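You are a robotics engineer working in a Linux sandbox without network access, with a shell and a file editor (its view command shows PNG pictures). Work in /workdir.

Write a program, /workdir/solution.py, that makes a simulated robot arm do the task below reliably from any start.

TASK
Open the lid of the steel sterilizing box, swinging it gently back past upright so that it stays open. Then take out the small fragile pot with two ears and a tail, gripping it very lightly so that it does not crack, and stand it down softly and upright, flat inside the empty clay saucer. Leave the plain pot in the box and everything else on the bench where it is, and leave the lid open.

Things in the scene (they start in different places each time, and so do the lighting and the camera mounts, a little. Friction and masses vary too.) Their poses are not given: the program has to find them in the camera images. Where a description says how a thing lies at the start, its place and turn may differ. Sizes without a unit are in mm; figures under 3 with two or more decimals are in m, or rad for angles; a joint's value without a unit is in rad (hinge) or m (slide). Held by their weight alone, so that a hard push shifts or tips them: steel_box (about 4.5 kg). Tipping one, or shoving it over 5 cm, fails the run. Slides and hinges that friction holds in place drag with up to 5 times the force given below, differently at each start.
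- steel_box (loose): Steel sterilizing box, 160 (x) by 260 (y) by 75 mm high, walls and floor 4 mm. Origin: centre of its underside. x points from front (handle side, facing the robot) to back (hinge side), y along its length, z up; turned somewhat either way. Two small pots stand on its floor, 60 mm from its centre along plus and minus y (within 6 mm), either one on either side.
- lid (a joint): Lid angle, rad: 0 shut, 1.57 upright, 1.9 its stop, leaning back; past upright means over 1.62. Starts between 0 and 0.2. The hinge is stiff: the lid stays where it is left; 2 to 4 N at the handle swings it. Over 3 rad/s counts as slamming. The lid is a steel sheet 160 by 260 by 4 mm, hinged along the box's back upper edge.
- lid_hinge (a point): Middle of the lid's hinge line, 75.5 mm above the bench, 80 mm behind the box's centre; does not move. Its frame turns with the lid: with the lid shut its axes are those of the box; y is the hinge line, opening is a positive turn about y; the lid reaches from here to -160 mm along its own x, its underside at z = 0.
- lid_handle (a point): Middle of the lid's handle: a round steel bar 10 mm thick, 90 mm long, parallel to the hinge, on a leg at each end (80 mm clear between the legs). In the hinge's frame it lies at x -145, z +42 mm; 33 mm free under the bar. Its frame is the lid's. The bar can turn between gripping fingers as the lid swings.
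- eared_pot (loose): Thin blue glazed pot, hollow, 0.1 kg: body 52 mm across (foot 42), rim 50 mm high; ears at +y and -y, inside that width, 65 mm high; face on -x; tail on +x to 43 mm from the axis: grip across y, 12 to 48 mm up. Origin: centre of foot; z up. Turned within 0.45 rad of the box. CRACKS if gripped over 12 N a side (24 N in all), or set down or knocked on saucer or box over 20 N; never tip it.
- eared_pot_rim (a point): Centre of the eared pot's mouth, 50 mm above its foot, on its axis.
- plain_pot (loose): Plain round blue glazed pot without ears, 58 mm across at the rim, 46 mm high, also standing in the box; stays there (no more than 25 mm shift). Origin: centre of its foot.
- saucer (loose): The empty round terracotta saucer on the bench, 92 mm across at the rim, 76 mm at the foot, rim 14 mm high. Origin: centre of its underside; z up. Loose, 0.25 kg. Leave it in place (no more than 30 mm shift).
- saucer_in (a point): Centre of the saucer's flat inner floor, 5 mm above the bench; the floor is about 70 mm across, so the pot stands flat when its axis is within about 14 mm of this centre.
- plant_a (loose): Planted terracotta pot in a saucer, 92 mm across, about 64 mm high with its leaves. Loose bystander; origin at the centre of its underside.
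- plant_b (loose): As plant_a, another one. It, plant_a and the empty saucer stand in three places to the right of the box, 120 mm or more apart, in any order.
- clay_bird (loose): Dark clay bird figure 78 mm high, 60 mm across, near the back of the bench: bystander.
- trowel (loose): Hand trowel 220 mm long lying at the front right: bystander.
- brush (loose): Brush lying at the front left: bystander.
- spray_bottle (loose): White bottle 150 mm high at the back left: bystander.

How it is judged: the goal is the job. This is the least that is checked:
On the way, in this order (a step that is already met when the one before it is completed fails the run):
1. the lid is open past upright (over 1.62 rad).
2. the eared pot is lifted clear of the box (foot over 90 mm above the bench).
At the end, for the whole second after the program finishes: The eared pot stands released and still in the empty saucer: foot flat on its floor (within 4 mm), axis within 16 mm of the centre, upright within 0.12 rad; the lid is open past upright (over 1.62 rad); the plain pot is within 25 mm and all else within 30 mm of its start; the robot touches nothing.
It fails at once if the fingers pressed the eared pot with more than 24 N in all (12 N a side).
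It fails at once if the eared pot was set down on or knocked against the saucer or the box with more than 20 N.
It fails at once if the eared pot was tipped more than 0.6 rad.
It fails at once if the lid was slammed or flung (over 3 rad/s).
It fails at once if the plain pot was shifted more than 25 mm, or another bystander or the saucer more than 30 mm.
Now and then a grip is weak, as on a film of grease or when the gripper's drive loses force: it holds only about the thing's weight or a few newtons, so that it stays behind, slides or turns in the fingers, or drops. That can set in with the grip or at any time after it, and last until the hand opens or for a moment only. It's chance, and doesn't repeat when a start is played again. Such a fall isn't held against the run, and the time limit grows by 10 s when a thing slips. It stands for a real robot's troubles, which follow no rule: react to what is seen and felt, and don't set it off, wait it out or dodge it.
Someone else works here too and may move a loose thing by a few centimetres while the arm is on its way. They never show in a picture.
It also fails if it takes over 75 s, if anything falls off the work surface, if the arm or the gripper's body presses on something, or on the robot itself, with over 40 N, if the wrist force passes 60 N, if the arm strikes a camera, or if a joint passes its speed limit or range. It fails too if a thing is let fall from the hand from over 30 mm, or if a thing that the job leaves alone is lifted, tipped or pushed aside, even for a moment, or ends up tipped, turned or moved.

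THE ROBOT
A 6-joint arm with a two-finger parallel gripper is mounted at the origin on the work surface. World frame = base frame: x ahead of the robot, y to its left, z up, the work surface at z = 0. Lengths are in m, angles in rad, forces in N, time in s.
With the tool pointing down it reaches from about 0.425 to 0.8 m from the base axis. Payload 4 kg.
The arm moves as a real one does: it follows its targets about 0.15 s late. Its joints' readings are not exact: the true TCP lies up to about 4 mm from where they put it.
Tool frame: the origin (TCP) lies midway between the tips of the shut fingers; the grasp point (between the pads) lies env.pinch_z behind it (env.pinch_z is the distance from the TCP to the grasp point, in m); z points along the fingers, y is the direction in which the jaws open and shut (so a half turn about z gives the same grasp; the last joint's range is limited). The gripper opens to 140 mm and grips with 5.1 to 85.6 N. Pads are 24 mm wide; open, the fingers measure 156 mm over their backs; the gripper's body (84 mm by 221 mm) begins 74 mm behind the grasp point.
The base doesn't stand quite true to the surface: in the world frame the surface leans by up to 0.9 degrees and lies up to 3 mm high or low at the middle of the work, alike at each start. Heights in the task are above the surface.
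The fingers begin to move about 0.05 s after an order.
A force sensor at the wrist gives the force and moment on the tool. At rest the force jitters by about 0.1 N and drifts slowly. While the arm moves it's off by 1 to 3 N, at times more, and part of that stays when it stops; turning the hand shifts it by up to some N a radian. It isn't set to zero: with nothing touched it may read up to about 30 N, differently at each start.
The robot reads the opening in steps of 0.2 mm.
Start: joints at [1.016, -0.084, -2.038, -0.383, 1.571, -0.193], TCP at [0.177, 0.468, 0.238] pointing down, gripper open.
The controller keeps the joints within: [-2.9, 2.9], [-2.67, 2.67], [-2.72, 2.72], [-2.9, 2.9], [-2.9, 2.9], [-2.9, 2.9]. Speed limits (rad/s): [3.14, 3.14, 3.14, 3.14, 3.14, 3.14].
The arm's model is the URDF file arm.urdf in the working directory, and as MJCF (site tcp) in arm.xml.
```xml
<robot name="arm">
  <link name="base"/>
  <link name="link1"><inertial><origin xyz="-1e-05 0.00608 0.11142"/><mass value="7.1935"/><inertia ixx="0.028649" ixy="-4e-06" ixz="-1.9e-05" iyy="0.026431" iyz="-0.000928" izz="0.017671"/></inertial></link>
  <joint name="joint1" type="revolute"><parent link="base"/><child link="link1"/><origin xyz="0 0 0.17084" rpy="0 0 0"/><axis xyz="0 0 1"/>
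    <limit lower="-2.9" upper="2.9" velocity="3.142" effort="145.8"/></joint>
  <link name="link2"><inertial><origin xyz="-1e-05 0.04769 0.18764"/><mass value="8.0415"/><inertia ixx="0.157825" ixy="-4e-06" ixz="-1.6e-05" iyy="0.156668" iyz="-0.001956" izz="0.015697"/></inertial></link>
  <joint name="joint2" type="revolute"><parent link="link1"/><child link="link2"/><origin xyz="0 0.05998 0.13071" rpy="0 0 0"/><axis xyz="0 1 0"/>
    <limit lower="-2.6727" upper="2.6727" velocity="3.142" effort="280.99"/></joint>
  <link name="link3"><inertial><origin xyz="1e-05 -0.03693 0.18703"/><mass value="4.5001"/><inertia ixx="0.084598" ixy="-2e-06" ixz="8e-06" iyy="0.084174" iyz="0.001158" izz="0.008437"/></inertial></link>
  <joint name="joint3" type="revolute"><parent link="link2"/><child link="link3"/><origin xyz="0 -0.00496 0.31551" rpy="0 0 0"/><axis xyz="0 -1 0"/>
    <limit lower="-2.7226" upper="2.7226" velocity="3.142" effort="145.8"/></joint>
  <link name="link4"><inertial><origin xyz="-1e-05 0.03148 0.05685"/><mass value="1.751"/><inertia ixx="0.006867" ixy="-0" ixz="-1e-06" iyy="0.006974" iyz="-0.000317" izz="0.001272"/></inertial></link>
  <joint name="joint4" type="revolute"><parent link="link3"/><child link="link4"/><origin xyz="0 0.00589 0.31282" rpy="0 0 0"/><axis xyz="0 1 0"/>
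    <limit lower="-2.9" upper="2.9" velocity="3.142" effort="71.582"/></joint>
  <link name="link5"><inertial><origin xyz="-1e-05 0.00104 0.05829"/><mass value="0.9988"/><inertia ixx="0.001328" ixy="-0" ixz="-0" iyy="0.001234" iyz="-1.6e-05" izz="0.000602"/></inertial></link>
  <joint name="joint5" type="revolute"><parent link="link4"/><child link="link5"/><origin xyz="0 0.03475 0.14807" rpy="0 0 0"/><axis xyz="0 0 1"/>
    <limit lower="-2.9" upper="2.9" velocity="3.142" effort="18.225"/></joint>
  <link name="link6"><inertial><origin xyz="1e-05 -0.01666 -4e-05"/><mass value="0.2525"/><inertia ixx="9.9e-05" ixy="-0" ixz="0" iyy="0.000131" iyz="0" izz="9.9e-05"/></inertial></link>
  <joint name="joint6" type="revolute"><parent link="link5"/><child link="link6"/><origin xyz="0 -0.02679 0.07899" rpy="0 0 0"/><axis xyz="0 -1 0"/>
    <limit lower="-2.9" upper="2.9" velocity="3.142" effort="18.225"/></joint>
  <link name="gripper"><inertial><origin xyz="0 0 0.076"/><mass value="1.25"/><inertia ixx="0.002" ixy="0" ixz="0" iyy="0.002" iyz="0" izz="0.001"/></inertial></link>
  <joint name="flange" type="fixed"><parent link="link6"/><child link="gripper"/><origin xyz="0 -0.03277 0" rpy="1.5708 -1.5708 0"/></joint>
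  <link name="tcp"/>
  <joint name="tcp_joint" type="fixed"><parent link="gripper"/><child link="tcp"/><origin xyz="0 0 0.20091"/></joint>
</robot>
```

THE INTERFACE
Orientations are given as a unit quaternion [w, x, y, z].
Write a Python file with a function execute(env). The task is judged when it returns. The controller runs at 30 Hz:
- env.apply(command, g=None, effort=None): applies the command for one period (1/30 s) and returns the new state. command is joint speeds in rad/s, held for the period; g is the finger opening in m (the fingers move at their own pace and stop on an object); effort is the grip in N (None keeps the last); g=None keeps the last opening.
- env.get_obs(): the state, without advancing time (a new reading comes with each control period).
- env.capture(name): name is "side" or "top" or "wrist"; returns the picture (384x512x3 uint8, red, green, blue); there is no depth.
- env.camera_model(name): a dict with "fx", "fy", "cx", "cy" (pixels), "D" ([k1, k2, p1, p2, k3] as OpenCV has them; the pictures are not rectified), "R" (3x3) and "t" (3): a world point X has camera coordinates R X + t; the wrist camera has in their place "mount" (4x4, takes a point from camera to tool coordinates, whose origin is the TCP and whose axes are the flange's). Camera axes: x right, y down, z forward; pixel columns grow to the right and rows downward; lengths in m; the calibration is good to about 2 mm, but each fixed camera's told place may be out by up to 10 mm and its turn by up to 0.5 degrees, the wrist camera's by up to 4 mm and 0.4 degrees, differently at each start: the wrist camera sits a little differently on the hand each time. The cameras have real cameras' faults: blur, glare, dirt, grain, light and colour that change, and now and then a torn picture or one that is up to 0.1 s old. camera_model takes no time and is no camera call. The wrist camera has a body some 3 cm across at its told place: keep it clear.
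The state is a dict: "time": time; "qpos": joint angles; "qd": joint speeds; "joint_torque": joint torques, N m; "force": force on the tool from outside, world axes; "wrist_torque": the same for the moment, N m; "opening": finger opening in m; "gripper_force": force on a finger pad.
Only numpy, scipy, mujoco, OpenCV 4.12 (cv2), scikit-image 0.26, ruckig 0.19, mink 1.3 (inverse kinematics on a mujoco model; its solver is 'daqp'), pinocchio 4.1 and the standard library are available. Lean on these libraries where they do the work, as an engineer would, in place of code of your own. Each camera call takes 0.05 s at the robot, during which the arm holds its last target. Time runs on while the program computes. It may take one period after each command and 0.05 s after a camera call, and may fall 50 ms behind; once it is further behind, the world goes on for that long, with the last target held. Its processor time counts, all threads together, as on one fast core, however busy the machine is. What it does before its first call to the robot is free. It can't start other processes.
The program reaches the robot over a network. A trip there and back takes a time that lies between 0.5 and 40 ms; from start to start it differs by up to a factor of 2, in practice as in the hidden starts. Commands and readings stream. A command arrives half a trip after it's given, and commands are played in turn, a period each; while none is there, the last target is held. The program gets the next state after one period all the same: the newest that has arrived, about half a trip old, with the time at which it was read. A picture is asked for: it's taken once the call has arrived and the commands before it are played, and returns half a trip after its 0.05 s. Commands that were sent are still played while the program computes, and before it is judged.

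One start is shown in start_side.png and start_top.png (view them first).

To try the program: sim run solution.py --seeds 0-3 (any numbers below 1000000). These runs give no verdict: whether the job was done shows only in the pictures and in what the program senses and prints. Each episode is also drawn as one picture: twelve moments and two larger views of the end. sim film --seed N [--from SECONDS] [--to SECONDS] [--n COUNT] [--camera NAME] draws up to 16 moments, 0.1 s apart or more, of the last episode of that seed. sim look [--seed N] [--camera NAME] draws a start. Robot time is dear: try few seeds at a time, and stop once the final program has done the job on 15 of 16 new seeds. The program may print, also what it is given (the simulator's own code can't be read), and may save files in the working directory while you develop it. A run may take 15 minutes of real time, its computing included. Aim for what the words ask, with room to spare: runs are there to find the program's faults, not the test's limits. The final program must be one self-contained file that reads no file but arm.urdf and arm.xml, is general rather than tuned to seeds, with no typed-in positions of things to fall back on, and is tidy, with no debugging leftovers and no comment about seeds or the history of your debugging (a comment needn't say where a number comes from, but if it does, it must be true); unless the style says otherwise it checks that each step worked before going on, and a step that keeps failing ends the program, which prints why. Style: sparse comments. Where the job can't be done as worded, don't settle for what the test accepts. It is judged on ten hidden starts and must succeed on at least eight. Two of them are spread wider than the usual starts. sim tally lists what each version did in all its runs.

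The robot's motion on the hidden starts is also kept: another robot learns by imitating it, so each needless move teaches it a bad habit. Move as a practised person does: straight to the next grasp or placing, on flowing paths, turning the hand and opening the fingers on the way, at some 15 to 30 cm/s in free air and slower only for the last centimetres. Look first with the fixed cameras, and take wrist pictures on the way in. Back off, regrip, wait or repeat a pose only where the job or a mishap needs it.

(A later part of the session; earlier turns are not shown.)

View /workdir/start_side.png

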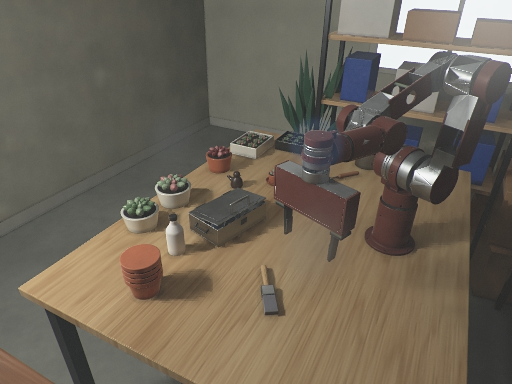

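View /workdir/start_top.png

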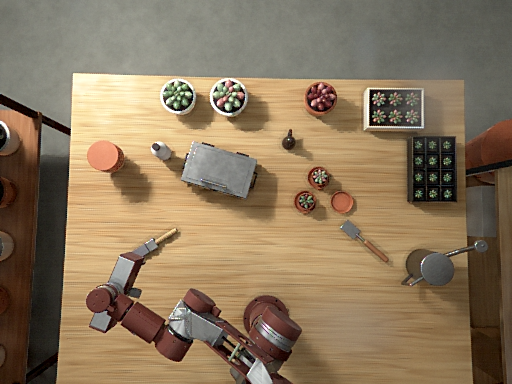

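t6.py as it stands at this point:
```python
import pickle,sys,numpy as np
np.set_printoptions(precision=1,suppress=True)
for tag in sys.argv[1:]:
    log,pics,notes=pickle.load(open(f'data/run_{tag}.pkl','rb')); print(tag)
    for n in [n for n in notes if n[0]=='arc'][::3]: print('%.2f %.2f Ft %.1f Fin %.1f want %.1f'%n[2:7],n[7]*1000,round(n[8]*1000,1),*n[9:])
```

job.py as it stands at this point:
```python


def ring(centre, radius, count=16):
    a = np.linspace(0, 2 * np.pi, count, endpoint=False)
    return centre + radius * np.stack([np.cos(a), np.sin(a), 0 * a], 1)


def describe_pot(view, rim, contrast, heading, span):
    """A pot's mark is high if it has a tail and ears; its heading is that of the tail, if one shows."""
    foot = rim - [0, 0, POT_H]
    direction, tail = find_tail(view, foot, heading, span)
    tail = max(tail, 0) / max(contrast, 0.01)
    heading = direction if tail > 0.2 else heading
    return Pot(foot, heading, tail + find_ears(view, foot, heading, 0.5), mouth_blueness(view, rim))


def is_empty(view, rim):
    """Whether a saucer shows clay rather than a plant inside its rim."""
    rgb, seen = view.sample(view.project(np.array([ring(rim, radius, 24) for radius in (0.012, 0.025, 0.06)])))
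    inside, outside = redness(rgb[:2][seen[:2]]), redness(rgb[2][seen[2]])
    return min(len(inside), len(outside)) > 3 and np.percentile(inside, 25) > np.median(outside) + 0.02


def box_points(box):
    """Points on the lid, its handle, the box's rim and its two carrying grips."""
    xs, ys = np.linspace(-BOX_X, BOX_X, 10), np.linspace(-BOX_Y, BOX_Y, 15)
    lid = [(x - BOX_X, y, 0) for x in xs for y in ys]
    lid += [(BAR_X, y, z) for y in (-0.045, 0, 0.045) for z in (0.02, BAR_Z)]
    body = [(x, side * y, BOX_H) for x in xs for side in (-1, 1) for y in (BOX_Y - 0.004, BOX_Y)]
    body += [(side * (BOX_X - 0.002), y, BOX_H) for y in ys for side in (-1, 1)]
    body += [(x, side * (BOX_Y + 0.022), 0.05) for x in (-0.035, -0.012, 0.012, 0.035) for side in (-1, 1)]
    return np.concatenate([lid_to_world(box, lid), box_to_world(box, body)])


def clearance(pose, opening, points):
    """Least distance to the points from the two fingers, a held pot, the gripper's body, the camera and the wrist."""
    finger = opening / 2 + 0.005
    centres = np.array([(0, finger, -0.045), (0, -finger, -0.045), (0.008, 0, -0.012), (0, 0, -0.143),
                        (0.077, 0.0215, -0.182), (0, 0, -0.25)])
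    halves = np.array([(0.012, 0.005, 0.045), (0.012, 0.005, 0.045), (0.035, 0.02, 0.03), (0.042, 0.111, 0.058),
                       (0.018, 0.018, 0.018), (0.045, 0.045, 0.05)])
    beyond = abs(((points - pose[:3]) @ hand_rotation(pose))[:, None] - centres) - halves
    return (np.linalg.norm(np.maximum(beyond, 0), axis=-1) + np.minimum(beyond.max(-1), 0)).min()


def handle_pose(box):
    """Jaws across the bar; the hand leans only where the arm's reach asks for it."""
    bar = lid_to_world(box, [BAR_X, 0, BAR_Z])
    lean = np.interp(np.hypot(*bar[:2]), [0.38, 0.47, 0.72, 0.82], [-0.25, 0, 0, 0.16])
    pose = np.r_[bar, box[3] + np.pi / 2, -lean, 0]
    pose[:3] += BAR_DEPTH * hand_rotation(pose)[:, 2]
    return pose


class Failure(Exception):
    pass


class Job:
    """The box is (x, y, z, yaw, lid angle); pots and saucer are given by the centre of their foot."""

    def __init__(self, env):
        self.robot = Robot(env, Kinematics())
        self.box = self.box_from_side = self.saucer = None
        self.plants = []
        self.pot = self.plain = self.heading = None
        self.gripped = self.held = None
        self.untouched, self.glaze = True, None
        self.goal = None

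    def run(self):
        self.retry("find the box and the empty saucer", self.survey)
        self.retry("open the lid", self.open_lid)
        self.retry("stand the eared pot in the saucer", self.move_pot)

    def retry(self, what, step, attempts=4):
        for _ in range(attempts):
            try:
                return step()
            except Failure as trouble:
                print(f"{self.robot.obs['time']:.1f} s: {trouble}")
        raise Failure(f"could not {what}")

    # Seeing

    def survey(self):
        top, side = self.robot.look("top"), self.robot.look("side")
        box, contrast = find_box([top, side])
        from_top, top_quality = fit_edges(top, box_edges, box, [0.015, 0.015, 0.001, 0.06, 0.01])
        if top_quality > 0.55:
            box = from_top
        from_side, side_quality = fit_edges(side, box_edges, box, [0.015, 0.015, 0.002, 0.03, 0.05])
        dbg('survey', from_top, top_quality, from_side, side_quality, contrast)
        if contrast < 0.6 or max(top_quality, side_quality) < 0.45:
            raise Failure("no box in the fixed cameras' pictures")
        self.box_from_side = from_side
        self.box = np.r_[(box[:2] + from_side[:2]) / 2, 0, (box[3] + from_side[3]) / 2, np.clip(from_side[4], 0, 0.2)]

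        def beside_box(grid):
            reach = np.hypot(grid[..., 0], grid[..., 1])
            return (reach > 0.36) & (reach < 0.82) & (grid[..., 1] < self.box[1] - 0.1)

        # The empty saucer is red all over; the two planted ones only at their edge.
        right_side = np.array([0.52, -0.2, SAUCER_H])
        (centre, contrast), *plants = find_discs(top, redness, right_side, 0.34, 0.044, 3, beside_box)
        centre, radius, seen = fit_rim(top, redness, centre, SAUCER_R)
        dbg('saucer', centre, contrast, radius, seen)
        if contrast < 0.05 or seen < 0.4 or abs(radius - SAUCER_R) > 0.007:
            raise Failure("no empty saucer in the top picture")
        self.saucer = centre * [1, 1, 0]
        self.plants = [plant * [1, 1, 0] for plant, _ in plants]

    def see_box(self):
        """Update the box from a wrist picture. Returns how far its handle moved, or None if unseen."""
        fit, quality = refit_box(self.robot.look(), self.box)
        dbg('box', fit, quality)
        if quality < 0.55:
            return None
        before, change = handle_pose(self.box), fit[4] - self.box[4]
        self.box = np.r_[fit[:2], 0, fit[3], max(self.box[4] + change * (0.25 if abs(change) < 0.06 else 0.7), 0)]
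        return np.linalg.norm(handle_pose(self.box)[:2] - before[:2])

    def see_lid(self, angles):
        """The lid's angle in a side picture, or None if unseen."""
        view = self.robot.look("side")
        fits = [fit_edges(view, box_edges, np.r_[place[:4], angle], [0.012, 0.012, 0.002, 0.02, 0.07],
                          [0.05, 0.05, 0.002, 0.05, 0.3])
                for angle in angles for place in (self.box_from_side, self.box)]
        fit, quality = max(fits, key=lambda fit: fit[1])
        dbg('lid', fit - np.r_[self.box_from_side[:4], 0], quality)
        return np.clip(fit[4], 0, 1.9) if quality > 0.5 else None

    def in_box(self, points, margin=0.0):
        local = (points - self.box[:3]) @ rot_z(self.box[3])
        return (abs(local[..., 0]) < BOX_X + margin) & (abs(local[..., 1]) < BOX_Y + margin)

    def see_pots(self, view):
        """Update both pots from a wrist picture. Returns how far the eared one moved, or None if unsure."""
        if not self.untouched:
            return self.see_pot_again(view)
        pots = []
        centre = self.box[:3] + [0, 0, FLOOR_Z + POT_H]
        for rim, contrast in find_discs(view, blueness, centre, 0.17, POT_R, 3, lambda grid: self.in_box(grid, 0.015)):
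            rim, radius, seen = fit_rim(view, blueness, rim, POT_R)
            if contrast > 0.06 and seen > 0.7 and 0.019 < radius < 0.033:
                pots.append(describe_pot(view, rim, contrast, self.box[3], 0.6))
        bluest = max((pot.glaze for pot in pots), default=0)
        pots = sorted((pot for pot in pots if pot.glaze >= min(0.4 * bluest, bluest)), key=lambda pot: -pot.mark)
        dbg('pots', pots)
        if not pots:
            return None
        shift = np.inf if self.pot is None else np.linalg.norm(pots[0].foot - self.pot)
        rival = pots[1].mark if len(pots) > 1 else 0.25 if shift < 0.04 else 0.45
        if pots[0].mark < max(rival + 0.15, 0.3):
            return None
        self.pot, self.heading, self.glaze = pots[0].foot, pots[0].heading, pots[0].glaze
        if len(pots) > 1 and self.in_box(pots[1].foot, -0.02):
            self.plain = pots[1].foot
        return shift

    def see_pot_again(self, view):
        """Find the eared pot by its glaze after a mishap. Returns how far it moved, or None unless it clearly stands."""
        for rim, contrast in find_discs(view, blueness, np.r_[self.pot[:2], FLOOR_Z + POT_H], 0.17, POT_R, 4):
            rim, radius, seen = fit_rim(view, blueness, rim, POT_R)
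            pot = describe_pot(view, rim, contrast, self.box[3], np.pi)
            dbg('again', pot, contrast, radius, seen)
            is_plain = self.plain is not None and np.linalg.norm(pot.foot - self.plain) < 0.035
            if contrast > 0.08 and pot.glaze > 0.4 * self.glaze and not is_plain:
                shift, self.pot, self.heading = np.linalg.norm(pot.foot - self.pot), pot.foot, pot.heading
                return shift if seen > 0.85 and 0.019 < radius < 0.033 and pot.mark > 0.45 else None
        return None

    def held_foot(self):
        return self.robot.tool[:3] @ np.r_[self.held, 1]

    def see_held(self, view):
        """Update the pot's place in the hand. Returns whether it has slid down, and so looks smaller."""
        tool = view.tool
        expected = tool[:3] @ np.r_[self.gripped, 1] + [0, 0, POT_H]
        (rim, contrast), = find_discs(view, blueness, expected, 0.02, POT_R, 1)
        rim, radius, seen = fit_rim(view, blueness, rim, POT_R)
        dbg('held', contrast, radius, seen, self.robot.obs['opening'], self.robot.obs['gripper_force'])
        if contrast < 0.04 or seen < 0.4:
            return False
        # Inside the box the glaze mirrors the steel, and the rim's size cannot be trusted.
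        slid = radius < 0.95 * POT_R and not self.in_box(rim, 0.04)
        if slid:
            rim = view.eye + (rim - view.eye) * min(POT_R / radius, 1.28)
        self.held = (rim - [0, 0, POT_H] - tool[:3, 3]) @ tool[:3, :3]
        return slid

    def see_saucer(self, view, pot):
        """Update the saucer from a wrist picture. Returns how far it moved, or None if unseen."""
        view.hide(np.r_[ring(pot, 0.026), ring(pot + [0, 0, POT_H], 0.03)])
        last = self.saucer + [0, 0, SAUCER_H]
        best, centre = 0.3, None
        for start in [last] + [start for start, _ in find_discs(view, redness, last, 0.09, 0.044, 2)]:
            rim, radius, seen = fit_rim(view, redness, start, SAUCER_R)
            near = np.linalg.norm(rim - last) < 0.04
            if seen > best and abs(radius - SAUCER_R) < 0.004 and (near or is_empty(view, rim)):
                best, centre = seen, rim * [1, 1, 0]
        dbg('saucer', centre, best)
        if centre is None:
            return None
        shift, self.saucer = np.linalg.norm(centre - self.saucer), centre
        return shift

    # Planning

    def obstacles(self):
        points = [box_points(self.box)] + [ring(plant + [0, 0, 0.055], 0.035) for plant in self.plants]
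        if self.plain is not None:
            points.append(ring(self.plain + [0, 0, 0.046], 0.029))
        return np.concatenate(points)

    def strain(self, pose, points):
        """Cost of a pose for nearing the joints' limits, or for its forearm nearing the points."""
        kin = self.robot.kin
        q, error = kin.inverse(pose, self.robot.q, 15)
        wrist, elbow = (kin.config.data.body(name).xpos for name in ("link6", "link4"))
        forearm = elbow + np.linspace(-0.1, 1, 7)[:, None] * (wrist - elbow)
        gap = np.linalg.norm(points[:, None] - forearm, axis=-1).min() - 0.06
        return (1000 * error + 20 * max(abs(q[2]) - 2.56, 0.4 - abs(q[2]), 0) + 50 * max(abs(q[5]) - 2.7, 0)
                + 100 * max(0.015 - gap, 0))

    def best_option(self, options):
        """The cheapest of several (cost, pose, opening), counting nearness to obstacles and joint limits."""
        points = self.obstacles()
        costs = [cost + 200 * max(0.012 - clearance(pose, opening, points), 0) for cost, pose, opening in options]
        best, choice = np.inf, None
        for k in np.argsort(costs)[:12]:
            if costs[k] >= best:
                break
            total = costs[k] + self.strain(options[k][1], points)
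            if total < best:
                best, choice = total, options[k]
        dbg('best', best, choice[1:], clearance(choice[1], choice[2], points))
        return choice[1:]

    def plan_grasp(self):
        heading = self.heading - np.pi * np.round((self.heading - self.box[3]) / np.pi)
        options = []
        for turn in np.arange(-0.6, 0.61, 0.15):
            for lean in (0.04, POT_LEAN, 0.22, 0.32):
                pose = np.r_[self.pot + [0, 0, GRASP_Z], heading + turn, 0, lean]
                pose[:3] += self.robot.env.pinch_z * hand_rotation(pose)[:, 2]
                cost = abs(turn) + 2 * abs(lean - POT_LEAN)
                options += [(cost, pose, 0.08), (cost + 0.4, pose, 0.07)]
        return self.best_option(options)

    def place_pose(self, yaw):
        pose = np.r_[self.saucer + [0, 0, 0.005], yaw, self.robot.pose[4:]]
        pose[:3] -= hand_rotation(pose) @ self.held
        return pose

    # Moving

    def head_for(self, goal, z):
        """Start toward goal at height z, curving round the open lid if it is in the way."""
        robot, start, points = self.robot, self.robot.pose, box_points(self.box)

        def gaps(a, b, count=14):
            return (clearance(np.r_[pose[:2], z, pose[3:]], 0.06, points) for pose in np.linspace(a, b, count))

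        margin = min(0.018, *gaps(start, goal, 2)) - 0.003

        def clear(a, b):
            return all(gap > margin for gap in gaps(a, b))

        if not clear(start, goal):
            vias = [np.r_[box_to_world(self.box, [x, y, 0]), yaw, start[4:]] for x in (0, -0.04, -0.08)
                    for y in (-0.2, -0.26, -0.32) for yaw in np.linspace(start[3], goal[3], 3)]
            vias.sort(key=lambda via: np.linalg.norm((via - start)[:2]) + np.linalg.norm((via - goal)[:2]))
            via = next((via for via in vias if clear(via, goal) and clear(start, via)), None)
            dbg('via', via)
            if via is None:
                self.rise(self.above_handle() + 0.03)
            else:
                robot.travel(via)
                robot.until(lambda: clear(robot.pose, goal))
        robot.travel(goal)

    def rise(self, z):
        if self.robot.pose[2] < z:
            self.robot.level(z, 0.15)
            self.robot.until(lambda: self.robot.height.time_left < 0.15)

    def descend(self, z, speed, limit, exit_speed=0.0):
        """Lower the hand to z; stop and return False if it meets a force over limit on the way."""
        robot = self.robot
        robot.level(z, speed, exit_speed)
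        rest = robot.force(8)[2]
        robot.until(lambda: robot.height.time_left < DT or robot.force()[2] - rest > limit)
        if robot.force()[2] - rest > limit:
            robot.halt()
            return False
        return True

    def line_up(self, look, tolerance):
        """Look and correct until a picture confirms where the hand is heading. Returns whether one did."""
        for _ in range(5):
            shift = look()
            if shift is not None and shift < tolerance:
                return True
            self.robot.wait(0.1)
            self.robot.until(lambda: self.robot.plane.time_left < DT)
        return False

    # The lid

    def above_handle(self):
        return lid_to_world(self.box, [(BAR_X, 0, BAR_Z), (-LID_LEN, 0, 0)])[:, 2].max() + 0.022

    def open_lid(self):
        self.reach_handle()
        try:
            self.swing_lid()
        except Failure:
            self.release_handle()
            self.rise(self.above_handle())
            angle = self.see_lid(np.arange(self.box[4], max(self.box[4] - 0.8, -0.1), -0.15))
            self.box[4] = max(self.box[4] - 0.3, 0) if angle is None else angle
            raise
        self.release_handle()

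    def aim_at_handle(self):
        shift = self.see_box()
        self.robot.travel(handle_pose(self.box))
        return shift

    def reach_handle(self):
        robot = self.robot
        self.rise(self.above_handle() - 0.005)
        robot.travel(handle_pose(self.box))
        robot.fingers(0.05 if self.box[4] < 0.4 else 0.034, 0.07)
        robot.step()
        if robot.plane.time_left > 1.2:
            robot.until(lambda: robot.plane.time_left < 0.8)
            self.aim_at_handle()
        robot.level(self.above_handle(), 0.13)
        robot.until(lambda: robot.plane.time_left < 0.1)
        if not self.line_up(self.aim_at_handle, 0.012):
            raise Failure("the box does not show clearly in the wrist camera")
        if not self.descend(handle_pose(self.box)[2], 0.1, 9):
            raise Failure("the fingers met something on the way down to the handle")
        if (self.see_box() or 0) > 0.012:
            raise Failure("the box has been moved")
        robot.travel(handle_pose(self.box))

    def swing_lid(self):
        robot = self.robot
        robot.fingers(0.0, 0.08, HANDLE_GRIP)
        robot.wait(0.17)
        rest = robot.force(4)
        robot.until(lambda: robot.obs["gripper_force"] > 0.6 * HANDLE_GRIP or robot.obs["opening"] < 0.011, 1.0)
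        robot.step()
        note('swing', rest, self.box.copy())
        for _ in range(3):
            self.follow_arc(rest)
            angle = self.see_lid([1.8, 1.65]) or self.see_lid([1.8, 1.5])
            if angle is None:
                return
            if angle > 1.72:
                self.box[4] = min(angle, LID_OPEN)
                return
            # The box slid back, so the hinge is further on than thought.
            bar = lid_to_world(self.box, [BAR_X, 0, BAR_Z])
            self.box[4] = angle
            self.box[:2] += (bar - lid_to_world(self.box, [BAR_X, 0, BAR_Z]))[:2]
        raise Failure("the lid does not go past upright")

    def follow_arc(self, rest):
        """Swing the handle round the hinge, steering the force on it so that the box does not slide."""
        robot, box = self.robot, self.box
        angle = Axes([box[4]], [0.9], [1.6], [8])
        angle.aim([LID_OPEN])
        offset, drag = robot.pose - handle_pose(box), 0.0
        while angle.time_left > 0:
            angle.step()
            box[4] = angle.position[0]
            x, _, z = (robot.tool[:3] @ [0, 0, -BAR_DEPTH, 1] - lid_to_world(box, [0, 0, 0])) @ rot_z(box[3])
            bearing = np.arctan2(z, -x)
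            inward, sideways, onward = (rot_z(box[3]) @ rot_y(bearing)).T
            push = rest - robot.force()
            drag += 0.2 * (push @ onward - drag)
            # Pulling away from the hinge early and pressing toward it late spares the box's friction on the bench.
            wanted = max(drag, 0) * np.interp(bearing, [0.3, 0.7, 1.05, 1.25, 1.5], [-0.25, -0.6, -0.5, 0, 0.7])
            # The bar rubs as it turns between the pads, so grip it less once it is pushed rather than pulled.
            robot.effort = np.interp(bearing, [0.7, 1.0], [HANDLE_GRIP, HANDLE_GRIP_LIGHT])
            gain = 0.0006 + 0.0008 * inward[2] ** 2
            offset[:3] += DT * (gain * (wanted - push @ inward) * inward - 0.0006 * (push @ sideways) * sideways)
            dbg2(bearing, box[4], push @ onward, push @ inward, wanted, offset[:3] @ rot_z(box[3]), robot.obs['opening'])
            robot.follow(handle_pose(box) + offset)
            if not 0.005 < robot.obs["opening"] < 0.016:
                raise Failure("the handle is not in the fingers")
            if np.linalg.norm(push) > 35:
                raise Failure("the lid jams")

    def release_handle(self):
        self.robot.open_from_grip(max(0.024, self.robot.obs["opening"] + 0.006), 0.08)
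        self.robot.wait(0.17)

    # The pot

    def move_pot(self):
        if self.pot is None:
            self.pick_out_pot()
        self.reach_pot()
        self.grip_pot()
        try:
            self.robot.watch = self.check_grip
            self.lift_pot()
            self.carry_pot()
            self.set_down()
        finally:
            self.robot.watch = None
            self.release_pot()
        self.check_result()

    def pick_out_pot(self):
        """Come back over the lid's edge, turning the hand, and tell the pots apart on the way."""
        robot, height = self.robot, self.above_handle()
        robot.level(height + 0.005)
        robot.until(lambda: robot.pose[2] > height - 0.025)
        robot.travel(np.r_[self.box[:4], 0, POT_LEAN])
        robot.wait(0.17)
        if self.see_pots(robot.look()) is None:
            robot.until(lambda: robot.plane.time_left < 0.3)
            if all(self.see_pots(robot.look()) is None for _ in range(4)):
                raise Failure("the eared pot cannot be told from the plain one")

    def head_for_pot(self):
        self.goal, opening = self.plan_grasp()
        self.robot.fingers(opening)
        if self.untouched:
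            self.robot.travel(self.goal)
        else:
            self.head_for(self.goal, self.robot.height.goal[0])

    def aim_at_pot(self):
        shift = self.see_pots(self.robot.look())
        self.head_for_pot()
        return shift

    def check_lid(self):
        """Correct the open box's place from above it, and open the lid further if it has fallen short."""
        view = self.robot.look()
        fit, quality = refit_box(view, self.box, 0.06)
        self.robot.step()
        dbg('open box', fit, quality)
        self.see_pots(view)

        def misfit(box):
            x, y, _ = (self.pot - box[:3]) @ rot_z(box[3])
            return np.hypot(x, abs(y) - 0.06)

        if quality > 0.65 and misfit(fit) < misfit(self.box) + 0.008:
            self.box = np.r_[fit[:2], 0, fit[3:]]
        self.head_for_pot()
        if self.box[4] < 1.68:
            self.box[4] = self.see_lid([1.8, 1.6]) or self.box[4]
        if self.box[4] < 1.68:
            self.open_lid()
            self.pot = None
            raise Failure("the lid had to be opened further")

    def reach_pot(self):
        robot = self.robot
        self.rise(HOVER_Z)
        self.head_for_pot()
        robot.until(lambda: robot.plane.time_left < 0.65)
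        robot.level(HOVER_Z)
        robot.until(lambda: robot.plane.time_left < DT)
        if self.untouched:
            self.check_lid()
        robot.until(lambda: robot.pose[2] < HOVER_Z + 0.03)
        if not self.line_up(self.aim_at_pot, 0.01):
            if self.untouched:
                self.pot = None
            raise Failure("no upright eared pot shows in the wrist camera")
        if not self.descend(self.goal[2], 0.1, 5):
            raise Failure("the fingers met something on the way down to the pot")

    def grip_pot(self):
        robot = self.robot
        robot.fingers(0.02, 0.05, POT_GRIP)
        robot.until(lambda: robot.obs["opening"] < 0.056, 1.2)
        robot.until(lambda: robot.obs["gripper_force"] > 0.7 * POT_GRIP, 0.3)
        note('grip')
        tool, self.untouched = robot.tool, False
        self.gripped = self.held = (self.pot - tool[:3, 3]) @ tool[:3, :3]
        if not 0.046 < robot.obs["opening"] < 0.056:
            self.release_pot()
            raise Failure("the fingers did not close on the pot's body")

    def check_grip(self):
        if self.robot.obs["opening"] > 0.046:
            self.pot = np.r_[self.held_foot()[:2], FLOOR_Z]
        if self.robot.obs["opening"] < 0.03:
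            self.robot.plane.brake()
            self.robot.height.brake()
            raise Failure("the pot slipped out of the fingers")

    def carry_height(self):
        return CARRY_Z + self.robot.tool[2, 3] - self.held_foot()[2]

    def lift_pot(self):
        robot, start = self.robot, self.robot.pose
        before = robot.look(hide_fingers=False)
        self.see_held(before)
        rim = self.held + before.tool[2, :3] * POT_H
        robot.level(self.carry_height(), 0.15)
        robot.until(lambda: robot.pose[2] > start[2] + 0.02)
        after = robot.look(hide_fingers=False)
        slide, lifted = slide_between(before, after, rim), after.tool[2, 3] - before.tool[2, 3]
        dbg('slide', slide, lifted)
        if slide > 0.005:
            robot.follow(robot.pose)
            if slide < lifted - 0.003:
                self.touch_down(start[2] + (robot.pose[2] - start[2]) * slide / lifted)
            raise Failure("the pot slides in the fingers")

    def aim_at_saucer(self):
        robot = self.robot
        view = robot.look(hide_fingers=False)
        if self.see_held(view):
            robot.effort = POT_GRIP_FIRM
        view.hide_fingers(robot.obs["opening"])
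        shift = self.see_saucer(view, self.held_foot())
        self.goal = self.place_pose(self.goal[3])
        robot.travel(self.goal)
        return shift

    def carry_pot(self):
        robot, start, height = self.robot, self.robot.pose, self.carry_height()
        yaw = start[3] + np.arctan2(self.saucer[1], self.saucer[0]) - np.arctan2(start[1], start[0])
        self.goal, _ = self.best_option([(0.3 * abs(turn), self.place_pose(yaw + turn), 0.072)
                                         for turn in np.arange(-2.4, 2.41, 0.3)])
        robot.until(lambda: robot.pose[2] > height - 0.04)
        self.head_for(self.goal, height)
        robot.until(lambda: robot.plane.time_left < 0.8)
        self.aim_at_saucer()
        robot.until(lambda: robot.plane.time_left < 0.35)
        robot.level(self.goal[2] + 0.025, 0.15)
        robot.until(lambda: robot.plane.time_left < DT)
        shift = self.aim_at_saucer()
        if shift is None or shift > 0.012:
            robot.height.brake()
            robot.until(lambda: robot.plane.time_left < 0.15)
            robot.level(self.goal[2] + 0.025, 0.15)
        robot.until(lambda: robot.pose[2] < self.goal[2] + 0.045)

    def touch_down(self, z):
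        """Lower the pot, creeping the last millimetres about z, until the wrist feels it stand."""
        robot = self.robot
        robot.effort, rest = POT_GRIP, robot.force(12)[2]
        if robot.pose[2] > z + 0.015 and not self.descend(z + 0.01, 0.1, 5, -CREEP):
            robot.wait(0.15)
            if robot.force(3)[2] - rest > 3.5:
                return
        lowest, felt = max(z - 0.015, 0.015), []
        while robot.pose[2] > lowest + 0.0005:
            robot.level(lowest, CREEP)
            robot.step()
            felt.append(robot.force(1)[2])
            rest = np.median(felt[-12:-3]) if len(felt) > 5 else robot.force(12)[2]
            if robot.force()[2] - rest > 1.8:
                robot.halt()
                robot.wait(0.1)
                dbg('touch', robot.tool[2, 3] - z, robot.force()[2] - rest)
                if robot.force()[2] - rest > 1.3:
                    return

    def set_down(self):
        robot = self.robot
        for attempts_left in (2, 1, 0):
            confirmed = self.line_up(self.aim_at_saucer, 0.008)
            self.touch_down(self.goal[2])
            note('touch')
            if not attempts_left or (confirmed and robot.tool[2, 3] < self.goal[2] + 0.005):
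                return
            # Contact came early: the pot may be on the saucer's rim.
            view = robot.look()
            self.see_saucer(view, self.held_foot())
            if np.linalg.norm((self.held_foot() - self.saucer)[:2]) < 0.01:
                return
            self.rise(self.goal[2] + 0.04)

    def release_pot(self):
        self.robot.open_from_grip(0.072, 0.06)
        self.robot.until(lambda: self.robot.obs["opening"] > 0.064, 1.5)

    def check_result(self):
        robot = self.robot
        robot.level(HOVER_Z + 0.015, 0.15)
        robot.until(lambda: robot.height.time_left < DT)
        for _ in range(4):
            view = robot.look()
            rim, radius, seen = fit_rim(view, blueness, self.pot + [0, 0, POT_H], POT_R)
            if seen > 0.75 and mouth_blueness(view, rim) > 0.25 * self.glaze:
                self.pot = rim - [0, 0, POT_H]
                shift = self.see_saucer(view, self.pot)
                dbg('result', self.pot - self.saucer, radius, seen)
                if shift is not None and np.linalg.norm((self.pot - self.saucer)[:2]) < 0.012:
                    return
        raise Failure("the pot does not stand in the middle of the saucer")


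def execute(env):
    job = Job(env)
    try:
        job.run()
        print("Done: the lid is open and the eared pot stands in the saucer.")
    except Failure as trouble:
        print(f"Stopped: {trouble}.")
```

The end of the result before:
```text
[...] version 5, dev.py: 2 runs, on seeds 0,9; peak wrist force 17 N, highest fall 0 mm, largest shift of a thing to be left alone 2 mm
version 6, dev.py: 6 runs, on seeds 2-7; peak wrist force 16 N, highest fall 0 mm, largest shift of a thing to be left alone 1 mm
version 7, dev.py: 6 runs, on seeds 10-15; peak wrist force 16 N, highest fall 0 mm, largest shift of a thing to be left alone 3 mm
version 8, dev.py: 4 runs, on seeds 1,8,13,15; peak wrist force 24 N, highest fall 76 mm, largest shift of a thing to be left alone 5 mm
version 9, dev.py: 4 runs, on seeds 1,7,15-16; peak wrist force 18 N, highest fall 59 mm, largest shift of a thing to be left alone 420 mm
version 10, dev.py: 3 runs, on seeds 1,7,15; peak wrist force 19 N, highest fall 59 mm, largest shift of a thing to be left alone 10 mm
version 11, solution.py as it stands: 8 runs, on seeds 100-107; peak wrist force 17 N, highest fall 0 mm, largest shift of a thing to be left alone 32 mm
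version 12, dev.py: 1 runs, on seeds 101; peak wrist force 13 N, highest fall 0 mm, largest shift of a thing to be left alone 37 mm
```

```bash
cd /workdir && cat > e.py <<'EOF'
def sub(s,a,b):
    assert s.count(a)==1,(s.count(a),a)
    return s.replace(a,b)
s=open('job.py').read()
s=sub(s,'''        best, centre = 0.3, None
        for start in [last] + [start for start, _ in find_discs(view, redness, last, 0.09, 0.044, 2)]:
            rim, radius, seen = fit_rim(view, redness, start, SAUCER_R)
            near = np.linalg.norm(rim - last) < 0.04
            if seen > best and abs(radius - SAUCER_R) < 0.004 and (near or is_empty(view, rim)):
                best, centre = seen, rim * [1, 1, 0]
''','''
        # The planted saucers stand at least a saucer's width from where the empty one was first seen.
        def in_range(points):
            return np.linalg.norm((points - self.saucer_from_top)[..., :2], axis=-1) < 0.07

        best, centre = 0.0, None
        for start in [last] + [start for start, _ in find_discs(view, redness, last, 0.09, 0.044, 2, in_range)]:
            rim, radius, seen = fit_rim(view, redness, start, SAUCER_R)
            near = np.linalg.norm(rim - last) < 0.03
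            plausible = seen > 0.3 and abs(radius - SAUCER_R) < 0.004 and in_range(rim) and (near or is_empty(view, rim))
            if plausible and seen + 0.15 * near > best:
                best, centre = seen + 0.15 * near, rim * [1, 1, 0]
''')
s=sub(s,"self.box = self.box_from_side = self.saucer = None","self.box = self.box_from_side = self.saucer = self.saucer_from_top = None")
s=sub(s,"        self.saucer = centre * [1, 1, 0]\n","        self.saucer = self.saucer_from_top = centre * [1, 1, 0]\n")
open('job.py','w').write(s)
EOF
python e.py; ls -t data/run_* | head -8; python t6.py $(ls -t data/run_* | head -3 | sed 's/.*run_//;s/.pkl//')
```

```text
data/run_530745.pkl
data/run_934592.pkl
data/run_398304.pkl
data/run_072507.pkl
data/run_889783.pkl
data/run_444761.pkl
data/run_002529.pkl
data/run_671010.pkl
530745
0.32 0.05 Ft -0.7 Fin 6.6 want -0.0 [-0.1  0.   0.3] 9.5
0.32 0.05 Ft 1.2 Fin 1.8 want -0.1 [-0.2 -0.   0.4] 9.5
0.32 0.06 Ft 1.1 Fin 2.0 want -0.2 [-0.4 -0.1  0.4] 9.5
0.32 0.09 Ft 6.9 Fin -5.9 want -0.7 [-0.3 -0.2  0.4] 9.5
0.33 0.14 Ft 9.2 Fin -6.5 want -1.6 [ 0.1 -0.4  0.3] 9.5
0.36 0.20 Ft 10.0 Fin -2.0 want -2.3 [ 0.2 -0.5  0.2] 9.5
0.40 0.28 Ft 9.7 Fin 6.6 want -2.9 [-0.2 -0.5  0.4] 9.5
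0.47 0.36 Ft 9.2 Fin 4.0 want -3.6 [-0.8 -0.5  0.7] 9.5
0.55 0.45 Ft 9.6 Fin 4.3 want -4.3 [-1.4 -0.5  1. ] 9.5
0.64 0.54 Ft 8.9 Fin 4.3 want -5.1 [-2.  -0.5  1.4] 9.5
0.73 0.63 Ft 9.3 Fin 2.4 want -5.4 [-2.6 -0.5  1.9] 9.5
0.82 0.72 Ft 9.0 Fin -0.3 want -5.3 [-2.9 -0.5  2.3] 9.5
0.91 0.81 Ft 9.4 Fin 3.3 want -4.9 [-3.5 -0.5  3. ] 9.5
1.00 0.90 Ft 8.8 Fin 1.9 want -4.7 [-3.9 -0.5  3.6] 9.5
1.09 0.99 Ft 8.7 Fin 2.2 want -3.6 [-4.3 -0.5  4.3] 9.5
1.18 1.08 Ft 9.4 Fin 2.2 want -1.6 [-4.5 -0.5  4.8] 9.5
1.27 1.17 Ft 8.9 Fin 2.8 want 0.4 [-4.6 -0.5  5.1] 9.5
1.36 1.26 Ft 8.5 Fin 4.6 want 2.7 [-4.7 -0.5  5.4] 9.5
1.45 1.35 Ft 7.7 Fin 6.7 want 4.7 [-4.8 -0.4  5.7] 9.5
1.54 1.44 Ft 8.4 Fin 8.1 want 5.8 [-4.8 -0.4  6. ] 9.5
1.62 1.53 Ft 10.4 Fin 8.9 want 6.4 [-4.8 -0.3  6.4] 9.5
1.71 1.62 Ft 9.2 Fin 8.2 want 6.5 [-4.7 -0.3  6.6] 9.5
1.79 1.69 Ft 8.5 Fin 8.5 want 6.4 [-4.7 -0.3  6.9] 9.5
1.87 1.75 Ft 7.4 Fin 7.2 want 5.9 [-4.7 -0.3  7. ] 9.5
1.94 1.79 Ft 7.1 Fin 8.3 want 5.4 [-4.5 -0.3  7.3] 9.5
1.99 1.82 Ft 7.0 Fin 7.4 want 5.2 [-4.4 -0.4  7.6] 9.5
2.03 1.83 Ft 7.1 Fin 7.1 want 5.1 [-4.3 -0.4  7.9] 9.5
2.05 1.83 Ft 7.5 Fin 7.0 want 5.1 [-4.2 -0.5  8.1] 9.5
934592
0.43 0.15 Ft 1.6 Fin -6.8 want -0.1 [ 0.1 -0.  -1.1] 8.7
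0.43 0.15 Ft -0.2 Fin -0.2 want -0.0 [ 0.1  0.1 -1. ] 9.0
0.43 0.17 Ft 0.0 Fin 0.1 want -0.0 [ 0.1  0.1 -1. ] 9.0
0.42 0.19 Ft 0.3 Fin -0.1 want -0.0 [ 0.1  0.1 -1. ] 9.0
0.44 0.24 Ft 1.0 Fin -0.4 want -0.2 [ 0.1  0.1 -1. ] 9.0
0.48 0.30 Ft 0.8 Fin -0.2 want -0.3 [ 0.1  0.1 -1.1] 9.0
0.53 0.38 Ft 0.4 Fin -0.2 want -0.2 [ 0.1  0.1 -1.1] 9.0
0.59 0.47 Ft 1.2 Fin 0.3 want -0.4 [ 0.1  0.1 -1. ] 9.0
0.65 0.56 Ft 8.3 Fin 6.4 want -1.7 [-0.2  0.2 -0.8] 9.0
0.72 0.65 Ft 9.8 Fin 8.6 want -3.8 [-1.1  0.2 -0.1] 9.0
0.83 0.74 Ft 7.4 Fin 6.6 want -3.9 [-1.8  0.2  0.7] 9.0
0.92 0.83 Ft 8.5 Fin 8.0 want -4.1 [-2.6  0.2  1.7] 9.0
0.80 0.52 Ft 0.5 Fin -3.4 want -0.0 [ 0.3  0.  -0.3] 8.7
0.80 0.52 Ft -0.4 Fin -4.5 want -0.0 [ 0.6  0.1 -0.6] 8.7
0.80 0.54 Ft 0.2 Fin -2.1 want -0.0 [ 0.9  0.2 -0.9] 8.7
0.80 0.58 Ft 4.7 Fin 12.3 want -0.9 [ 0.3  0.4 -0.3] 8.7
0.81 0.63 Ft 6.7 Fin 5.9 want -2.2 [-0.4  0.6  0.4] 8.7
0.84 0.69 Ft 7.0 Fin -6.0 want -3.0 [-0.5  0.8  0.5] 8.7
0.90 0.77 Ft 7.2 Fin -12.4 want -3.4 [ 0.   0.8 -0.1] 8.7
0.98 0.86 Ft 7.2 Fin -1.3 want -3.5 [ 0.2  0.9 -0.3] 8.9
1.07 0.95 Ft 6.0 Fin 5.2 want -3.0 [-0.2  1.   0.4] 8.9
1.16 1.04 Ft 6.6 Fin 4.8 want -1.4 [-0.6  1.1  1.2] 8.9
1.25 1.13 Ft 6.3 Fin 2.2 want -0.0 [-0.8  1.2  1.6] 8.9
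1.34 1.22 Ft 6.4 Fin 0.6 want 1.5 [-0.8  1.3  1.6] 8.9
1.42 1.31 Ft 6.3 Fin 1.0 want 3.1 [-0.7  1.2  1.4] 8.9
1.52 1.40 Ft 7.0 Fin 0.5 want 4.7 [-0.7  1.2  0.9] 8.9
1.61 1.49 Ft 6.6 Fin 1.4 want 4.7 [-0.7  1.2  0.4] 8.9
1.70 1.58 Ft 6.4 Fin 1.8 want 4.5 [-0.7  1.2  0. ] 8.9
1.79 1.66 Ft 5.4 Fin 3.0 want 4.3 [-0.8  1.2 -0.2] 8.9
1.87 1.72 Ft 5.4 Fin 2.9 want 4.0 [-0.8  1.2 -0.4] 8.9
1.95 1.77 Ft 5.1 Fin 2.3 want 3.9 [-0.9  1.2 -0.6] 8.9
2.01 1.80 Ft 5.0 Fin 2.1 want 3.7 [-1.   1.2 -0.8] 8.9
2.06 1.82 Ft 5.0 Fin 3.1 want 3.6 [-1.   1.1 -0.9] 8.9
2.08 1.82 Ft 4.9 Fin 3.4 want 3.5 [-1.   1.  -0.9] 8.9
398304
0.44 0.16 Ft 2.0 Fin -10.9 want -0.2 [ 0.2  0.1 -0.7] 8.7
0.44 0.16 Ft 0.6 Fin -5.0 want -0.2 [ 0.6  0.1 -0.8] 8.7
0.44 0.17 Ft -1.1 Fin 0.3 want -0.0 [ 0.7  0.1 -0.9] 8.7
0.44 0.20 Ft -0.4 Fin 2.6 want -0.0 [ 0.5  0.  -0.8] 8.7
0.44 0.25 Ft 5.2 Fin -4.4 want -0.5 [ 0.6 -0.1 -0.8] 8.7
0.47 0.31 Ft 7.0 Fin -8.5 want -1.7 [ 1.1  0.1 -1.1] 8.7
0.52 0.38 Ft 7.2 Fin 1.1 want -2.5 [ 1.1  0.  -1.1] 8.7
0.59 0.47 Ft 7.6 Fin 7.5 want -3.2 [ 0.4 -0.2 -0.6] 8.7
0.67 0.56 Ft 6.5 Fin 4.5 want -3.8 [-0.3 -0.4 -0.1] 8.7
0.76 0.65 Ft 7.0 Fin -8.5 want -4.0 [-0.3 -0.5 -0.1] 8.7
0.84 0.74 Ft 6.8 Fin -13.2 want -3.8 [ 0.4 -0.4 -0.9] 8.7
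0.94 0.83 Ft 5.8 Fin -2.5 want -3.5 [ 0.6 -0.4 -1.1] 8.9
1.04 0.92 Ft 5.9 Fin 3.2 want -3.2 [ 0.3 -0.5 -0.6] 8.9
1.13 1.01 Ft 5.3 Fin 2.8 want -1.7 [-0.  -0.8 -0. ] 8.9
1.22 1.10 Ft 6.3 Fin 1.4 want -0.4 [-0.2 -1.   0.3] 8.9
1.31 1.19 Ft 5.5 Fin 0.0 want 1.0 [-0.1 -1.3  0.3] 8.9
1.40 1.28 Ft 5.8 Fin -0.1 want 2.4 [-0.1 -1.4  0. ] 8.9
1.49 1.37 Ft 5.6 Fin -1.0 want 3.8 [-0.  -1.5 -0.5] 8.9
1.58 1.46 Ft 5.0 Fin -1.2 want 3.9 [-0.  -1.7 -1.3] 8.9
1.67 1.55 Ft 6.1 Fin 0.9 want 3.9 [-0.1 -1.8 -1.8] 8.9
1.76 1.63 Ft 5.3 Fin 1.1 want 3.9 [-0.1 -2.  -2.1] 8.9
1.85 1.70 Ft 4.9 Fin 1.6 want 3.8 [-0.2 -2.1 -2.5] 8.9
1.93 1.76 Ft 4.0 Fin 1.1 want 3.4 [-0.3 -2.2 -2.8] 8.9
2.00 1.80 Ft 4.3 Fin 1.3 want 3.1 [-0.4 -2.3 -3.1] 8.9
2.05 1.82 Ft 4.4 Fin 2.7 want 3.2 [-0.5 -2.4 -3.2] 8.9
2.08 1.82 Ft 3.8 Fin 3.1 want 2.9 [-0.5 -2.5 -3.2] 8.9
2.10 1.82 Ft 4.0 Fin 3.4 want 2.8 [-0.4 -2.5 -3.1] 8.9
```

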